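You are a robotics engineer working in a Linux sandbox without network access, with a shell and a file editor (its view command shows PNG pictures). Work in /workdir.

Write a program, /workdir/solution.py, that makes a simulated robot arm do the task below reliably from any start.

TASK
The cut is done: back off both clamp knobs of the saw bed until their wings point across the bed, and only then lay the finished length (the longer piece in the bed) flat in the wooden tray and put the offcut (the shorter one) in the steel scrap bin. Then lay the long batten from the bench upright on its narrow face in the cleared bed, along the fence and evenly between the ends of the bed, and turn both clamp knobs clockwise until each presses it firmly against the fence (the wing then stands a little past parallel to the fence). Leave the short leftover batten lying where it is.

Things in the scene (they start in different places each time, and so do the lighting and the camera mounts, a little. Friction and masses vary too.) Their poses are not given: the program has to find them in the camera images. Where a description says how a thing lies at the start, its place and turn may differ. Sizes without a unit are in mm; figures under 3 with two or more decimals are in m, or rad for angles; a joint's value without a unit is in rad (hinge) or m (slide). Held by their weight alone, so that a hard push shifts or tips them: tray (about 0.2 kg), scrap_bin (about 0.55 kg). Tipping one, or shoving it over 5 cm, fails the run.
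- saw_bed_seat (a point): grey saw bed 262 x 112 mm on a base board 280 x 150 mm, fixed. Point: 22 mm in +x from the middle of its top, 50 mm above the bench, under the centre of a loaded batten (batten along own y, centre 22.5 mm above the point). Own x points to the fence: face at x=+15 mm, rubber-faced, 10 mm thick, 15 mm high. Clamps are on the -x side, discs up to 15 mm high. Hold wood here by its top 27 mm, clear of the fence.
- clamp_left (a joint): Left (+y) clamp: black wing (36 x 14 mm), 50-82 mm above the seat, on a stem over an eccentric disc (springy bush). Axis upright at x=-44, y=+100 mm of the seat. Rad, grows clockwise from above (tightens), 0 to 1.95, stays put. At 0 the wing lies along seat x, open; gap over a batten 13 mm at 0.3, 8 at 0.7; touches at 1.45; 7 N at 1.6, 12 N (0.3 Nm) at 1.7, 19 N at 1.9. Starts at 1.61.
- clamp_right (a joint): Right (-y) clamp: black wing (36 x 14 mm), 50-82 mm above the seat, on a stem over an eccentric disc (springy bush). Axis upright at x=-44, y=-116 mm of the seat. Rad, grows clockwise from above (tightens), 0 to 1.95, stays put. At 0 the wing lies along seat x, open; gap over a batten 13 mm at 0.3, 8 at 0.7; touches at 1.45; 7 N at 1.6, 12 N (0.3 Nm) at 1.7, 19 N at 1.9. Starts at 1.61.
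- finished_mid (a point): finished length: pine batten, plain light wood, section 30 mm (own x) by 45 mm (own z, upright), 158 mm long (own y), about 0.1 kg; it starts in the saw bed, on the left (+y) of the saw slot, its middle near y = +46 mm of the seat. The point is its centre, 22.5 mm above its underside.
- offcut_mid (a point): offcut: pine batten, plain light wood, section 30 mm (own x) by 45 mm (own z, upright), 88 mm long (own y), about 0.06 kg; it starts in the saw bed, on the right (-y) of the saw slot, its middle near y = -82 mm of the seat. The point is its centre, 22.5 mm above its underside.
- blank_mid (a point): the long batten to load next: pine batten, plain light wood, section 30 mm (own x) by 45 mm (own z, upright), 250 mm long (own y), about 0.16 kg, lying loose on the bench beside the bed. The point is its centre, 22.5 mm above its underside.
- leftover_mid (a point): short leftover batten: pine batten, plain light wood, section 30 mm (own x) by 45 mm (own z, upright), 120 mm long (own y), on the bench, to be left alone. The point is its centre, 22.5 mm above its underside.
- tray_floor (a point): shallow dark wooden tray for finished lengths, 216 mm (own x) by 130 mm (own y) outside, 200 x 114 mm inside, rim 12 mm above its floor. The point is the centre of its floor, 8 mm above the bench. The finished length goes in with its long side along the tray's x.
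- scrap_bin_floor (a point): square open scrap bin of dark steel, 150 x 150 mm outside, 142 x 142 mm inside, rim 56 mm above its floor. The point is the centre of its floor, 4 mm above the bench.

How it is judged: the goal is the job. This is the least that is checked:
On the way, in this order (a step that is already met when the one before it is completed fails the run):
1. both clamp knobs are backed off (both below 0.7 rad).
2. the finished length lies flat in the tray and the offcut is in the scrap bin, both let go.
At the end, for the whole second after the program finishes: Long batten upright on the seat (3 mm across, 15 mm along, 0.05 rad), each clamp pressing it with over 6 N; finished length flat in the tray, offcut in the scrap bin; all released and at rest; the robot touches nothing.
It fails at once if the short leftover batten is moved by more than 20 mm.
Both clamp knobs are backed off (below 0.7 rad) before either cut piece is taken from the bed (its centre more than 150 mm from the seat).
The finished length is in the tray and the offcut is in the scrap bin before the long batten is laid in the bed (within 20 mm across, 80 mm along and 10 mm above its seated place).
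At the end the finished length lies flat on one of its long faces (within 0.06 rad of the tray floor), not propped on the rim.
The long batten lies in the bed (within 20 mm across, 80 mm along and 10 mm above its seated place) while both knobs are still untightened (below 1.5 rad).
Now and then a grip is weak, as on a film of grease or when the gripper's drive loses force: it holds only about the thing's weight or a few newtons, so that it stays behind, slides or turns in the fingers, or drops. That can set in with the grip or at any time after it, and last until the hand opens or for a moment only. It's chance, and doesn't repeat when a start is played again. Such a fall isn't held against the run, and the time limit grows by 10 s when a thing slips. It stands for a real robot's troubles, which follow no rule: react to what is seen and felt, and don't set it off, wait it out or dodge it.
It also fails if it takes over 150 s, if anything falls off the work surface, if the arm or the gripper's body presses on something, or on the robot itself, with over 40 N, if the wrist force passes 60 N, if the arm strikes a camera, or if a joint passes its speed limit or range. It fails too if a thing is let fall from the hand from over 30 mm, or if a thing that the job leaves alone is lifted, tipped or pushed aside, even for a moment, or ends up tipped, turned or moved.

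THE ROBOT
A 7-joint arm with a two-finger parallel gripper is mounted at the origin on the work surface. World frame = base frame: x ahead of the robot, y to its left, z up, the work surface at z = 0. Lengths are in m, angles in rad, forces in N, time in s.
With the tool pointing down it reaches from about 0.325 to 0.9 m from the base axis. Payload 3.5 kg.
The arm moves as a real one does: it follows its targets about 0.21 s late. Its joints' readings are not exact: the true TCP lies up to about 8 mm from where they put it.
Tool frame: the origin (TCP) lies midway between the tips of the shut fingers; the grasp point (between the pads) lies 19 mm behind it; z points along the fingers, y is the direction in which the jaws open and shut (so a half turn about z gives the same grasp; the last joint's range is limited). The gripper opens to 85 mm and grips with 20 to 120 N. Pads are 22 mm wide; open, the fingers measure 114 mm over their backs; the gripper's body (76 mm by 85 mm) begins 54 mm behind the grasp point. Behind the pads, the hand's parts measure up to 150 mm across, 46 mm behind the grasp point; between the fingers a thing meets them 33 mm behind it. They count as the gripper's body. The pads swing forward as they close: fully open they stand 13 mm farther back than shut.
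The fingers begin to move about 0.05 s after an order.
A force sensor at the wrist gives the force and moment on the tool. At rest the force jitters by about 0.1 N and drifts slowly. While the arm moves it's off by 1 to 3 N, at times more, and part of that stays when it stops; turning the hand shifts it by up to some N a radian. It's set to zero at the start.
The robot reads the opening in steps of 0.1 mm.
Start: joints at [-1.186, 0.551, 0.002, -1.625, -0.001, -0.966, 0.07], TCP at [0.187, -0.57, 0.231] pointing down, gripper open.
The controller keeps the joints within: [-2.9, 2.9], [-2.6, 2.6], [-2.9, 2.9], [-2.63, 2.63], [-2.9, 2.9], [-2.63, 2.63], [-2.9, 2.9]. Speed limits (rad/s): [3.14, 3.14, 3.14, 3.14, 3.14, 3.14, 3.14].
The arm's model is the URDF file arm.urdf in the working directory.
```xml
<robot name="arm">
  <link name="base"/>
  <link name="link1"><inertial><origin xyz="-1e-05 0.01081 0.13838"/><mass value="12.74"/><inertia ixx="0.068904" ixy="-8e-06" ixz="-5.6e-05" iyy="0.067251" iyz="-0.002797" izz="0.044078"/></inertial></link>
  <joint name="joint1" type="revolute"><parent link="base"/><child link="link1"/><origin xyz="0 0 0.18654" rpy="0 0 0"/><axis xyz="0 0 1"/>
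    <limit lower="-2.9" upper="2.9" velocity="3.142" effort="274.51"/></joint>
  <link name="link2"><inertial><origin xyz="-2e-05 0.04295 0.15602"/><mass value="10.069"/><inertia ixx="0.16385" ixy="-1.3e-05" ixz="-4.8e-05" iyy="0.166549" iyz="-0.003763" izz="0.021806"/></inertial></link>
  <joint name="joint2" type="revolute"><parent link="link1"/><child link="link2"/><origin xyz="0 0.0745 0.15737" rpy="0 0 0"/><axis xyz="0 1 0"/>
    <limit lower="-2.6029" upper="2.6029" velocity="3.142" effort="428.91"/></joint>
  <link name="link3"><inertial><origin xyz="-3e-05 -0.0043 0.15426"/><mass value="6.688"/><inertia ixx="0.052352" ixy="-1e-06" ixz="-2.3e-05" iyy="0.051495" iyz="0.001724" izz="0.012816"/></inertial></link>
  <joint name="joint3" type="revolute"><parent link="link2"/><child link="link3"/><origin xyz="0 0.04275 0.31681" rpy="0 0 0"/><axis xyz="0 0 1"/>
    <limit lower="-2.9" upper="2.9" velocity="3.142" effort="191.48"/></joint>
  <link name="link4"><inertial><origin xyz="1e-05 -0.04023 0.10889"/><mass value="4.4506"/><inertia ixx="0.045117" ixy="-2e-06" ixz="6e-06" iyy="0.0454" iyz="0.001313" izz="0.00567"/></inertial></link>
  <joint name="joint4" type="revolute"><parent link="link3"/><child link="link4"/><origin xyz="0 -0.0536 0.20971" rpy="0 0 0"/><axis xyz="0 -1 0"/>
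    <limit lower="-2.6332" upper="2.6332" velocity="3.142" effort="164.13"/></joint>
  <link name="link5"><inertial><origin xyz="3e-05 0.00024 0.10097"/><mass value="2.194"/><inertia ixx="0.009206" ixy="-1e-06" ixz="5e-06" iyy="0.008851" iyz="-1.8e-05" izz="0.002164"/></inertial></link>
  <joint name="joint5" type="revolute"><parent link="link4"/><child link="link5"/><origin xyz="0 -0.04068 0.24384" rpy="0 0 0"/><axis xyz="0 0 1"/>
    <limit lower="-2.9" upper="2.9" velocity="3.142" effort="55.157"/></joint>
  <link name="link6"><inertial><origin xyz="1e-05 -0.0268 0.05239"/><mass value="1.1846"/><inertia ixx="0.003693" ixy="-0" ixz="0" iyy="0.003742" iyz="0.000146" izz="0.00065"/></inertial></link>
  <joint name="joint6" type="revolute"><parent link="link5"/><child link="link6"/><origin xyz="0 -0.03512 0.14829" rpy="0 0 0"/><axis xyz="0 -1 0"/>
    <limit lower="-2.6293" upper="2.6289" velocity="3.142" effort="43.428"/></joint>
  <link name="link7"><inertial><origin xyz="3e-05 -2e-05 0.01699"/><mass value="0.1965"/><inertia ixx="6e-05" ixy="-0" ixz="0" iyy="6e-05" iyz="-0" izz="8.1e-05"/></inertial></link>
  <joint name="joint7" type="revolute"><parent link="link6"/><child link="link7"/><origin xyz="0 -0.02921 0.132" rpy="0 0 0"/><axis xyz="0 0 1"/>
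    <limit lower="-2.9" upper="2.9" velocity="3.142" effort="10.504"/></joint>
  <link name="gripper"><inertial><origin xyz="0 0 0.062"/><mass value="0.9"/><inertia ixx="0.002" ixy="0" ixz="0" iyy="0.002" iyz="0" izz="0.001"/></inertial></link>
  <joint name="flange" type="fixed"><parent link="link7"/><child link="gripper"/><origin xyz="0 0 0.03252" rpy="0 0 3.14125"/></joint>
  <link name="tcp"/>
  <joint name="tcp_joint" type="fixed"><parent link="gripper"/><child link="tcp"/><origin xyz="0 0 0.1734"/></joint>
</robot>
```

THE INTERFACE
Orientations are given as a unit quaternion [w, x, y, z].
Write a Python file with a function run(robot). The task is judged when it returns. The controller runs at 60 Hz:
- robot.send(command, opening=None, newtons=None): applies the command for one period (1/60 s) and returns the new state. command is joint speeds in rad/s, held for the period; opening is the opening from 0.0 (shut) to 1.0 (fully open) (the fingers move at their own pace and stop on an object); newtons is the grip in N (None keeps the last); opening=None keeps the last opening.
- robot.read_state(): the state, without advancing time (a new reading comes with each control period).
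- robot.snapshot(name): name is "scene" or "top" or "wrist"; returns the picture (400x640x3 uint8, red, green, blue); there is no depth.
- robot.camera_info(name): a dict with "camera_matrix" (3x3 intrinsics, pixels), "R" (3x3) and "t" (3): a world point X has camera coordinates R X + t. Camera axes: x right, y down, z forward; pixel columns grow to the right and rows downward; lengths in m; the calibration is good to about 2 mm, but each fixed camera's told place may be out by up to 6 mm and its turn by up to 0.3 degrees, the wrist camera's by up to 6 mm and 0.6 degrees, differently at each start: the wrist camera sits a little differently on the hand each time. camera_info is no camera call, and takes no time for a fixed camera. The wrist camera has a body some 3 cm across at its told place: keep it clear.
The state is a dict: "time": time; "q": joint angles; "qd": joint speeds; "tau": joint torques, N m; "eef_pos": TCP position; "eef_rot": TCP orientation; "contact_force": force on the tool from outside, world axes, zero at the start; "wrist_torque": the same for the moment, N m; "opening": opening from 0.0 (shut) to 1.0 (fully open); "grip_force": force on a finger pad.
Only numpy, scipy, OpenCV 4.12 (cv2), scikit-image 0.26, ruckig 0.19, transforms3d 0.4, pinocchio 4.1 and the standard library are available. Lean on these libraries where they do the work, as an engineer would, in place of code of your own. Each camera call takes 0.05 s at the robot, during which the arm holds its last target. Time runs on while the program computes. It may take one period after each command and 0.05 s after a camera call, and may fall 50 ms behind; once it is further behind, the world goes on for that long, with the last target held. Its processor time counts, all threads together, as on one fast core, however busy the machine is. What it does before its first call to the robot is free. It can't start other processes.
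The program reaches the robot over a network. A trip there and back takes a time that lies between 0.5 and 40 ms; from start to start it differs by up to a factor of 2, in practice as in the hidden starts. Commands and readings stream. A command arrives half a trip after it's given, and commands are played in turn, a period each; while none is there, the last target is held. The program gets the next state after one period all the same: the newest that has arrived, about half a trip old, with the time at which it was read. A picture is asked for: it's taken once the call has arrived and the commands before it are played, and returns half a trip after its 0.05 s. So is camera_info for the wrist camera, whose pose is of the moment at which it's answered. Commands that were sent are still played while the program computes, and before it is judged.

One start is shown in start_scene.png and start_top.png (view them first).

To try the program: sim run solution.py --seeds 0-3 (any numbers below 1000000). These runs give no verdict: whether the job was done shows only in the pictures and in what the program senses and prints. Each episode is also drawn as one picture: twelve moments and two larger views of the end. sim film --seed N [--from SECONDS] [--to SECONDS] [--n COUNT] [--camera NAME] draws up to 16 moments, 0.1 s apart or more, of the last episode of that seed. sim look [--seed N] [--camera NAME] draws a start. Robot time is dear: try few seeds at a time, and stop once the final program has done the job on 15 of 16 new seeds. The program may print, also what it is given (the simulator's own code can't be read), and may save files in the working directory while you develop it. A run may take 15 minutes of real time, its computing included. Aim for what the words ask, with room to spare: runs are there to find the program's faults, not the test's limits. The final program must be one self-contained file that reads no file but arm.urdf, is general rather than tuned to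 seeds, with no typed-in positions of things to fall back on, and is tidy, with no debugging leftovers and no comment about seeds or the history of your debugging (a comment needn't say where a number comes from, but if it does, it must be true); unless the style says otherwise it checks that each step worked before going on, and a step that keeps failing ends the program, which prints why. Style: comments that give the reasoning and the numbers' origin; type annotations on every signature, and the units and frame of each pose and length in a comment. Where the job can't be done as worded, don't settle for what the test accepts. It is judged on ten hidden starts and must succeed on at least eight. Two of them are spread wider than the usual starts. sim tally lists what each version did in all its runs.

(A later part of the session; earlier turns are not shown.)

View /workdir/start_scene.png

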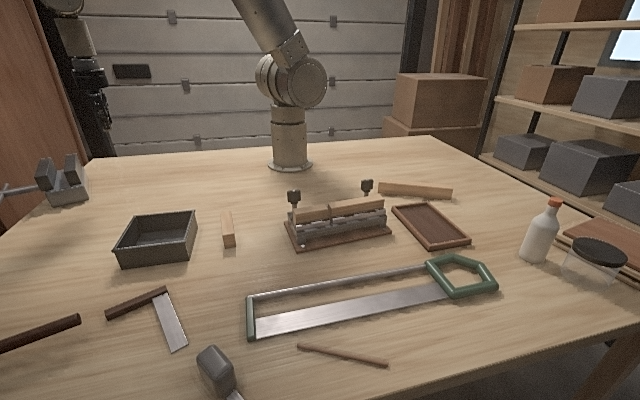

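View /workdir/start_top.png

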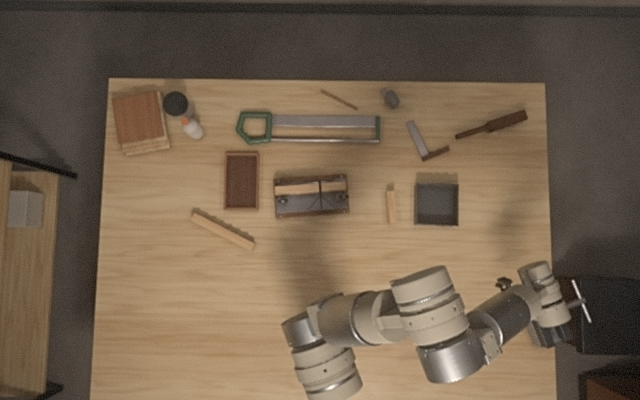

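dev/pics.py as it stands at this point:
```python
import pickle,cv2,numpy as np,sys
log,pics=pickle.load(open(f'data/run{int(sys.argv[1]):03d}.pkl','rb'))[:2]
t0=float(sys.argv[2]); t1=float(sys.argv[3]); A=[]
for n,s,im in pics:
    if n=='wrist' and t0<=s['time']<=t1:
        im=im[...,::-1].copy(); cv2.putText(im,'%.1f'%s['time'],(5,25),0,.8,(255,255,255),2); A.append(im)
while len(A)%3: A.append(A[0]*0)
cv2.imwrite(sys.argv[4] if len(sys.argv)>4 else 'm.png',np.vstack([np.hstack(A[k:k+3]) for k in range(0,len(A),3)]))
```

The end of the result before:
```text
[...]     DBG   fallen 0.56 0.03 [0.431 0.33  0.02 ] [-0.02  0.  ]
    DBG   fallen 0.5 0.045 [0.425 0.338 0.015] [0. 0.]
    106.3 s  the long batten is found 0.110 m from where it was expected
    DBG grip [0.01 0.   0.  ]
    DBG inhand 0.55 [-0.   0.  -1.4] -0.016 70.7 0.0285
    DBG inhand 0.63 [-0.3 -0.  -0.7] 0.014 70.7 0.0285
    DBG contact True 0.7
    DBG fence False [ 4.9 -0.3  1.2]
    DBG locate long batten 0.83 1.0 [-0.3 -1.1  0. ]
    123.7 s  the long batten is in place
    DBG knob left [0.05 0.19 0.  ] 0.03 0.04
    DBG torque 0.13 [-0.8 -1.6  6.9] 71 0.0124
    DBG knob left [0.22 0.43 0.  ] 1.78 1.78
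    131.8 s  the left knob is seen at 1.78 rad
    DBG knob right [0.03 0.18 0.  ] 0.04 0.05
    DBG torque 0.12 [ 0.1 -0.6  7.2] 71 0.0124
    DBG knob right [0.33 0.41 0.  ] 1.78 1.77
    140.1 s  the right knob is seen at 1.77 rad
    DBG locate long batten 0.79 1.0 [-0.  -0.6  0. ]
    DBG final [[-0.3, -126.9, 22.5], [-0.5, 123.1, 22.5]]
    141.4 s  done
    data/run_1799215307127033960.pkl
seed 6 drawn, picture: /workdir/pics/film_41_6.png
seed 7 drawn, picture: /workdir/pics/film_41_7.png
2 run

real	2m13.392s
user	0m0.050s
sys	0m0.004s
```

```bash
cd /workdir; cat > dev/lg.py <<'E'
import pickle,numpy as np,sys
np.set_printoptions(precision=2,suppress=True,linewidth=200)
log=pickle.load(open(f'data/run{int(sys.argv[1]):03d}.pkl','rb'))[0]
a,b,st=float(sys.argv[2]),float(sys.argv[3]),int(sys.argv[4])
for s,o,n in [l for l in log if a<l[0]['time']<b][::st]: print(round(s['time'],2),(s['eef_pos']*1000).round(1),s['contact_force'],s['wrist_torque'],round(s['opening']*85,1),round(s['grip_force'],1),round(o,2))
E
python3 dev/lg.py 7 96.5 101.5 6; echo;  python3 dev/lg.py 7 79.5 89 12; python3 dev/pics.py 7 78 108; python3 dev/pics.py 6 38 48 m2.png
```

View /workdir/m.png

View /workdir/m2.png

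```text
96.52 [444.2 350.7  64.9] [-1.7   0.71 -0.4 ] [0.02 0.03 0.03] 48.0 0.0 0.56
96.62 [444.2 350.6  64.7] [-1.61  0.63  0.03] [0.03 0.04 0.02] 48.0 0.0 0.56
96.72 [444.4 350.8  63.1] [-1.53  0.55  0.18] [0.03 0.03 0.02] 48.0 0.0 0.56
96.82 [444.2 350.7  58.7] [-1.69  0.23 -0.01] [0.03 0.03 0.02] 48.0 0.0 0.56
96.92 [443.9 350.4  52.9] [-1.66  0.43 -0.04] [0.03 0.04 0.02] 48.0 0.0 0.56
97.02 [443.8 350.3  47. ] [-1.68  0.68 -0.16] [0.03 0.03 0.03] 48.0 0.0 0.56
97.12 [443.9 350.4  41.1] [-1.79  0.17 -0.49] [0.03 0.04 0.03] 48.0 0.0 0.56
97.22 [443.9 350.4  35.3] [-2.02  0.13 -0.05] [0.02 0.03 0.02] 48.0 0.0 0.56
97.32 [443.9 350.5  29.4] [-1.73  0.92 -0.19] [0.03 0.04 0.03] 48.0 0.0 0.56
97.42 [443.7 350.3  23.9] [-1.46  0.74 -0.33] [0.02 0.04 0.02] 48.0 0.0 0.56
97.52 [443.5 350.1  20.9] [-1.41  0.64 -0.31] [0.03 0.04 0.02] 48.0 0.0 0.56
97.62 [443.8 350.4  20.2] [-1.47  0.7  -0.2 ] [0.03 0.04 0.02] 48.0 0.0 0.56
97.72 [444.  350.6  20.1] [-1.66  0.62 -0.1 ] [0.03 0.03 0.02] 48.0 0.0 0.56
97.82 [444.1 350.6  20. ] [-1.63  0.66  0.07] [0.03 0.04 0.03] 48.0 0.0 0.0
97.92 [444.  350.5  19.8] [-1.54  0.58 -0.11] [0.03 0.04 0.03] 37.3 0.0 0.0
98.02 [444.6 351.1  20.4] [-1.98  1.03  0.14] [0.01 0.05 0.02] 28.5 71.0 0.0
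98.12 [444.6 350.8  20. ] [-0.7   1.24  0.08] [0.08 0.   0.02] 28.5 71.3 0.0
98.22 [444.6 350.8  20. ] [-1.69  1.3   4.01] [0.19 0.04 0.04] 28.5 71.8 0.0
98.32 [444.2 350.6  19.7] [-1.32  0.88 -0.96] [ 0.08 -0.    0.02] 29.4 23.0 0.0
98.42 [442.9 349.5  20.8] [-2.06  0.18 -2.46] [-0.    0.06  0.02] 29.4 22.3 0.0
98.52 [443.1 349.5  27.3] [-1.43  0.74 -1.65] [0.03 0.02 0.03] 29.4 22.3 0.0
98.62 [443.8 350.1  34.7] [-1.29  0.62 -1.33] [0.02 0.04 0.03] 29.4 22.3 0.0
98.72 [444.4 350.6  38.4] [-1.79  0.54 -1.45] [0.04 0.03 0.02] 29.4 22.3 0.0
98.82 [443.9 350.2  38.9] [-1.62  0.59 -1.72] [0.02 0.04 0.03] 29.4 22.3 0.0
98.92 [443.7 350.1  38.9] [-1.63  0.72 -1.89] [0.02 0.04 0.02] 29.4 22.3 0.0
99.08 [443.8 350.1  39.2] [-1.69  0.57 -1.78] [0.02 0.05 0.03] 29.4 22.3 0.0
99.18 [443.9 350.2  39.3] [-1.53  0.64 -1.98] [0.02 0.03 0.03] 29.4 22.3 0.0
99.28 [443.6 350.   40.2] [-1.67  0.45 -2.31] [0.03 0.04 0.03] 29.4 22.3 0.0
99.38 [442.9 349.4  45.7] [-2.24  0.65 -2.85] [0.02 0.04 0.03] 29.4 22.3 0.0
99.48 [443.2 349.6  60.2] [-1.08  0.34 -2.6 ] [0.02 0.05 0.02] 29.4 22.3 0.0
99.58 [444.2 350.3  81.7] [-0.58  0.4  -1.56] [0.03 0.03 0.03] 29.4 22.3 0.0
99.68 [444.6 350.7 105.5] [-1.58  0.84 -1.75] [0.02 0.04 0.03] 29.4 22.3 0.0
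99.78 [445.  350.9 129.7] [-2.08  0.67 -2.15] [0.02 0.04 0.02] 29.4 22.3 0.0
99.88 [445.6 351.4 150.7] [-2.23  0.36 -1.03] [0.03 0.04 0.02] 29.4 22.3 0.0
99.98 [445.7 351.4 163.6] [-2.11  1.17 -0.35] [0.02 0.03 0.02] 29.4 22.3 0.0
100.08 [444.8 350.7 167.4] [-1.57  0.78 -1.42] [0.02 0.05 0.02] 29.4 22.3 0.0
100.18 [444.  349.7 167.7] [-2.11  1.44 -1.81] [0.06 0.08 0.02] 29.4 22.3 0.0
100.28 [446.3 345.7 168.3] [-1.21  1.39 -1.76] [0.11 0.04 0.03] 29.4 22.3 0.0
100.38 [450.2 335.2 168.5] [-2.58  1.05 -1.58] [0.09 0.08 0.03] 29.4 22.3 0.0
100.48 [456.8 319.5 168.8] [-2.71  1.68 -0.98] [0.06 0.05 0.03] 29.4 22.3 0.0
100.58 [464.6 301.1 168.9] [-1.99  1.43 -1.04] [0.04 0.05 0.03] 29.4 22.3 0.42
100.68 [473.  281.8 169.3] [-3.12  0.11 -0.02] [0.02 0.04 0.03] 35.6 0.0 0.42
100.78 [481.3 262.  169.3] [-2.91  0.54  0.04] [0.02 0.05 0.04] 35.7 0.0 0.0
100.88 [489.6 242.  169.4] [-3.    0.54 -0.7 ] [0.02 0.06 0.04] 27.4 0.0 0.0
100.98 [497.9 222.1 169.4] [-2.18 -0.95  0.17] [0.01 0.06 0.03] 12.5 0.0 0.0
101.08 [506.2 202.1 169.4] [-2.26 -0.36 -0.12] [0.   0.05 0.04] 0.2 0.0 0.0
101.18 [513.5 183.  169.4] [-1.63 -1.   -0.47] [-0.04  0.06  0.04] 0.0 0.0 0.0
101.28 [519.9 168.3 169.6] [-2.01 -0.91 -0.14] [-0.04  0.03  0.04] 0.0 0.0 0.0
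101.38 [523.4 159.3 169.5] [-2.54 -0.84 -0.35] [-0.05  0.05  0.04] 0.0 0.0 1.0
101.48 [524.8 155.5 169.5] [-2.93 -1.08 -0.18] [-0.03  0.05  0.04] 10.8 0.0 1.0

79.51 [513.8 113.9 224.1] [-0.1  -0.6   0.39] [ 0.04 -0.02 -0.01] 48.0 0.0 0.56
79.71 [517.6 138.5 179.2] [ 0.58  0.85 -0.88] [ 0.05 -0.02  0.  ] 48.0 0.0 0.56
79.91 [520.5 144.9 171. ] [0.39 0.44 0.07] [ 0.03 -0.02  0.  ] 48.0 0.0 0.56
80.11 [521.5 145.4 154.4] [ 0.32 -0.18  0.8 ] [ 0.01 -0.    0.  ] 48.0 0.0 0.56
80.31 [519.4 144.8 124.5] [ 0.13 -0.24 -0.93] [ 0.01 -0.01  0.  ] 48.0 0.0 0.56
80.51 [520.2 145.1 116.2] [ 0.23  0.12 -0.28] [ 0.01 -0.01  0.  ] 48.0 0.0 0.56
80.71 [520.5 145.3 115.6] [ 0.11  0.06 -0.1 ] [ 0.01 -0.    0.  ] 48.0 0.0 0.56
80.91 [520.3 145.2 114.9] [-0.02  0.19  0.07] [ 0.01 -0.01 -0.  ] 48.0 0.0 0.56
81.11 [520.4 145.3 109.6] [ 0.1   0.22 -0.01] [ 0.01 -0.01  0.  ] 48.0 0.0 0.56
81.31 [519.9 145.1  98. ] [-0.3   0.21  0.18] [ 0.01 -0.01  0.  ] 48.0 0.0 0.56
81.51 [520.  145.2  86.3] [0.09 0.12 0.  ] [ 0.01 -0.01  0.  ] 48.0 0.0 0.56
81.71 [519.8 145.2  74.8] [ 0.57  0.05 -0.31] [ 0.02 -0.01 -0.  ] 48.0 0.0 0.56
81.91 [519.9 145.   70.3] [0.18 0.04 0.08] [ 0. -0. -0.] 48.0 0.0 0.56
82.11 [520.2 145.1  70.1] [ 0.1   0.12 -0.01] [ 0.01 -0.01 -0.  ] 48.0 0.0 0.0
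82.31 [521.2 145.4  70.4] [ 5.55  1.55 -0.39] [ 0.14 -0.47  0.01] 28.5 70.9 0.0
82.51 [520.7 145.3  70.1] [0.35 0.63 5.01] [ 0.11 -0.03  0.  ] 28.5 71.9 0.0
82.71 [518.8 144.7  70.5] [-0.18 -0.19 -1.46] [-0.01  0.05 -0.  ] 28.5 71.2 0.0
82.91 [520.1 145.1  83.9] [ 0.09  0.09 -0.23] [ 0.02 -0.01 -0.  ] 28.5 71.2 0.0
83.11 [520.1 145.   89. ] [-0.    0.07 -0.39] [0.01 0.   0.01] 28.5 71.2 0.0
83.38 [519.8 144.9  89.2] [ 0.08  0.17 -0.69] [ 0.01  0.   -0.  ] 28.5 71.2 0.0
83.58 [519.6 144.9  90. ] [-0.01  0.15 -1.4 ] [ 0.02 -0.   -0.  ] 28.5 71.2 0.0
83.78 [519.  144.7 107.1] [ 0.16 -0.65 -2.17] [0.   0.   0.01] 28.5 71.2 0.0
83.97 [521.2 145.3 146.7] [-0.87  0.48  0.93] [ 0.01 -0.01  0.  ] 28.2 74.4 0.0
84.17 [521.1 145.3 166.9] [-0.21  0.08  0.04] [ 0.01  0.   -0.  ] 28.2 74.4 0.0
84.38 [519.6 147.2 168.4] [-0.37 -0.64 -0.99] [-0.04  0.01 -0.  ] 28.2 74.4 0.0
84.58 [518.2 166.  169.4] [ 0.38 -0.36 -1.29] [-0.02  0.    0.01] 28.2 74.4 0.0
84.78 [515.5 197.  169.3] [-0.52  0.45 -1.17] [0.02 0.01 0.  ] 28.2 74.6 0.0
84.97 [512.5 230.2 169.1] [-0.74 -0.14 -0.58] [0.02 0.01 0.01] 28.2 74.6 0.0
85.17 [509.4 263.7 168.9] [-1.31  0.55 -0.85] [0.02 0.02 0.01] 28.2 74.6 0.0
85.38 [506.3 297.2 168.7] [-1.76  0.04  0.99] [0.03 0.03 0.02] 28.2 74.6 0.0
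85.58 [503.2 330.7 168.5] [-2.45  0.66 -0.58] [0.02 0.04 0.02] 28.2 74.6 0.0
85.78 [500.  364.2 168.2] [-2.91 -0.18 -0.83] [0.02 0.04 0.03] 28.2 74.6 0.0
85.97 [496.9 397.7 167.9] [-2.59  0.4  -0.29] [0.02 0.05 0.03] 28.2 74.6 0.0
86.17 [493.8 431.2 167.5] [-1.45 -0.36 -2.23] [0.01 0.05 0.04] 28.2 74.6 0.0
86.38 [490.7 464.7 167.1] [-3.09 -0.71 -1.38] [0.01 0.05 0.03] 28.2 74.6 0.0
86.58 [487.7 491.7 166.2] [-3.34 -0.75 -0.94] [0.04 0.07 0.04] 28.2 74.6 0.0
86.78 [486.9 500.7 166.3] [-2.92 -1.02 -0.69] [0.   0.07 0.03] 28.2 74.6 0.0
86.97 [488.9 503.6 159.7] [-3.17 -0.29  0.89] [0.   0.04 0.04] 28.2 74.6 0.0
87.17 [487.7 502.5 124.6] [-2.68 -1.11 -0.74] [-0.01  0.06  0.04] 28.2 74.6 0.0
87.38 [486.8 501.8  87.8] [-3.2  -0.34 -1.49] [-0.01  0.06  0.04] 28.2 74.6 0.0
87.58 [487.4 502.7  75.2] [-2.8  -0.75 -0.69] [-0.01  0.06  0.04] 28.2 74.6 0.0
87.78 [487.9 503.5  74.6] [-2.53 -0.89 -0.69] [-0.02  0.06  0.04] 28.2 74.6 0.0
88.04 [487.6 503.1  73.4] [-2.74 -0.91 -0.57] [-0.02  0.06  0.04] 28.2 74.6 0.0
88.24 [487.9 503.4  71.4] [-2.67 -1.01 -0.11] [-0.01  0.05  0.04] 28.2 74.6 0.0
88.44 [487.4 502.9  62.1] [-2.94 -0.81 -1.06] [-0.01  0.06  0.04] 28.2 74.6 0.0
88.64 [487.4 502.9  52.4] [-2.54 -0.65 -0.94] [-0.    0.06  0.03] 28.2 74.6 0.0
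88.84 [487.5 503.   42.6] [-2.84 -0.91 -0.4 ] [-0.01  0.06  0.04] 28.2 74.6 0.0
```

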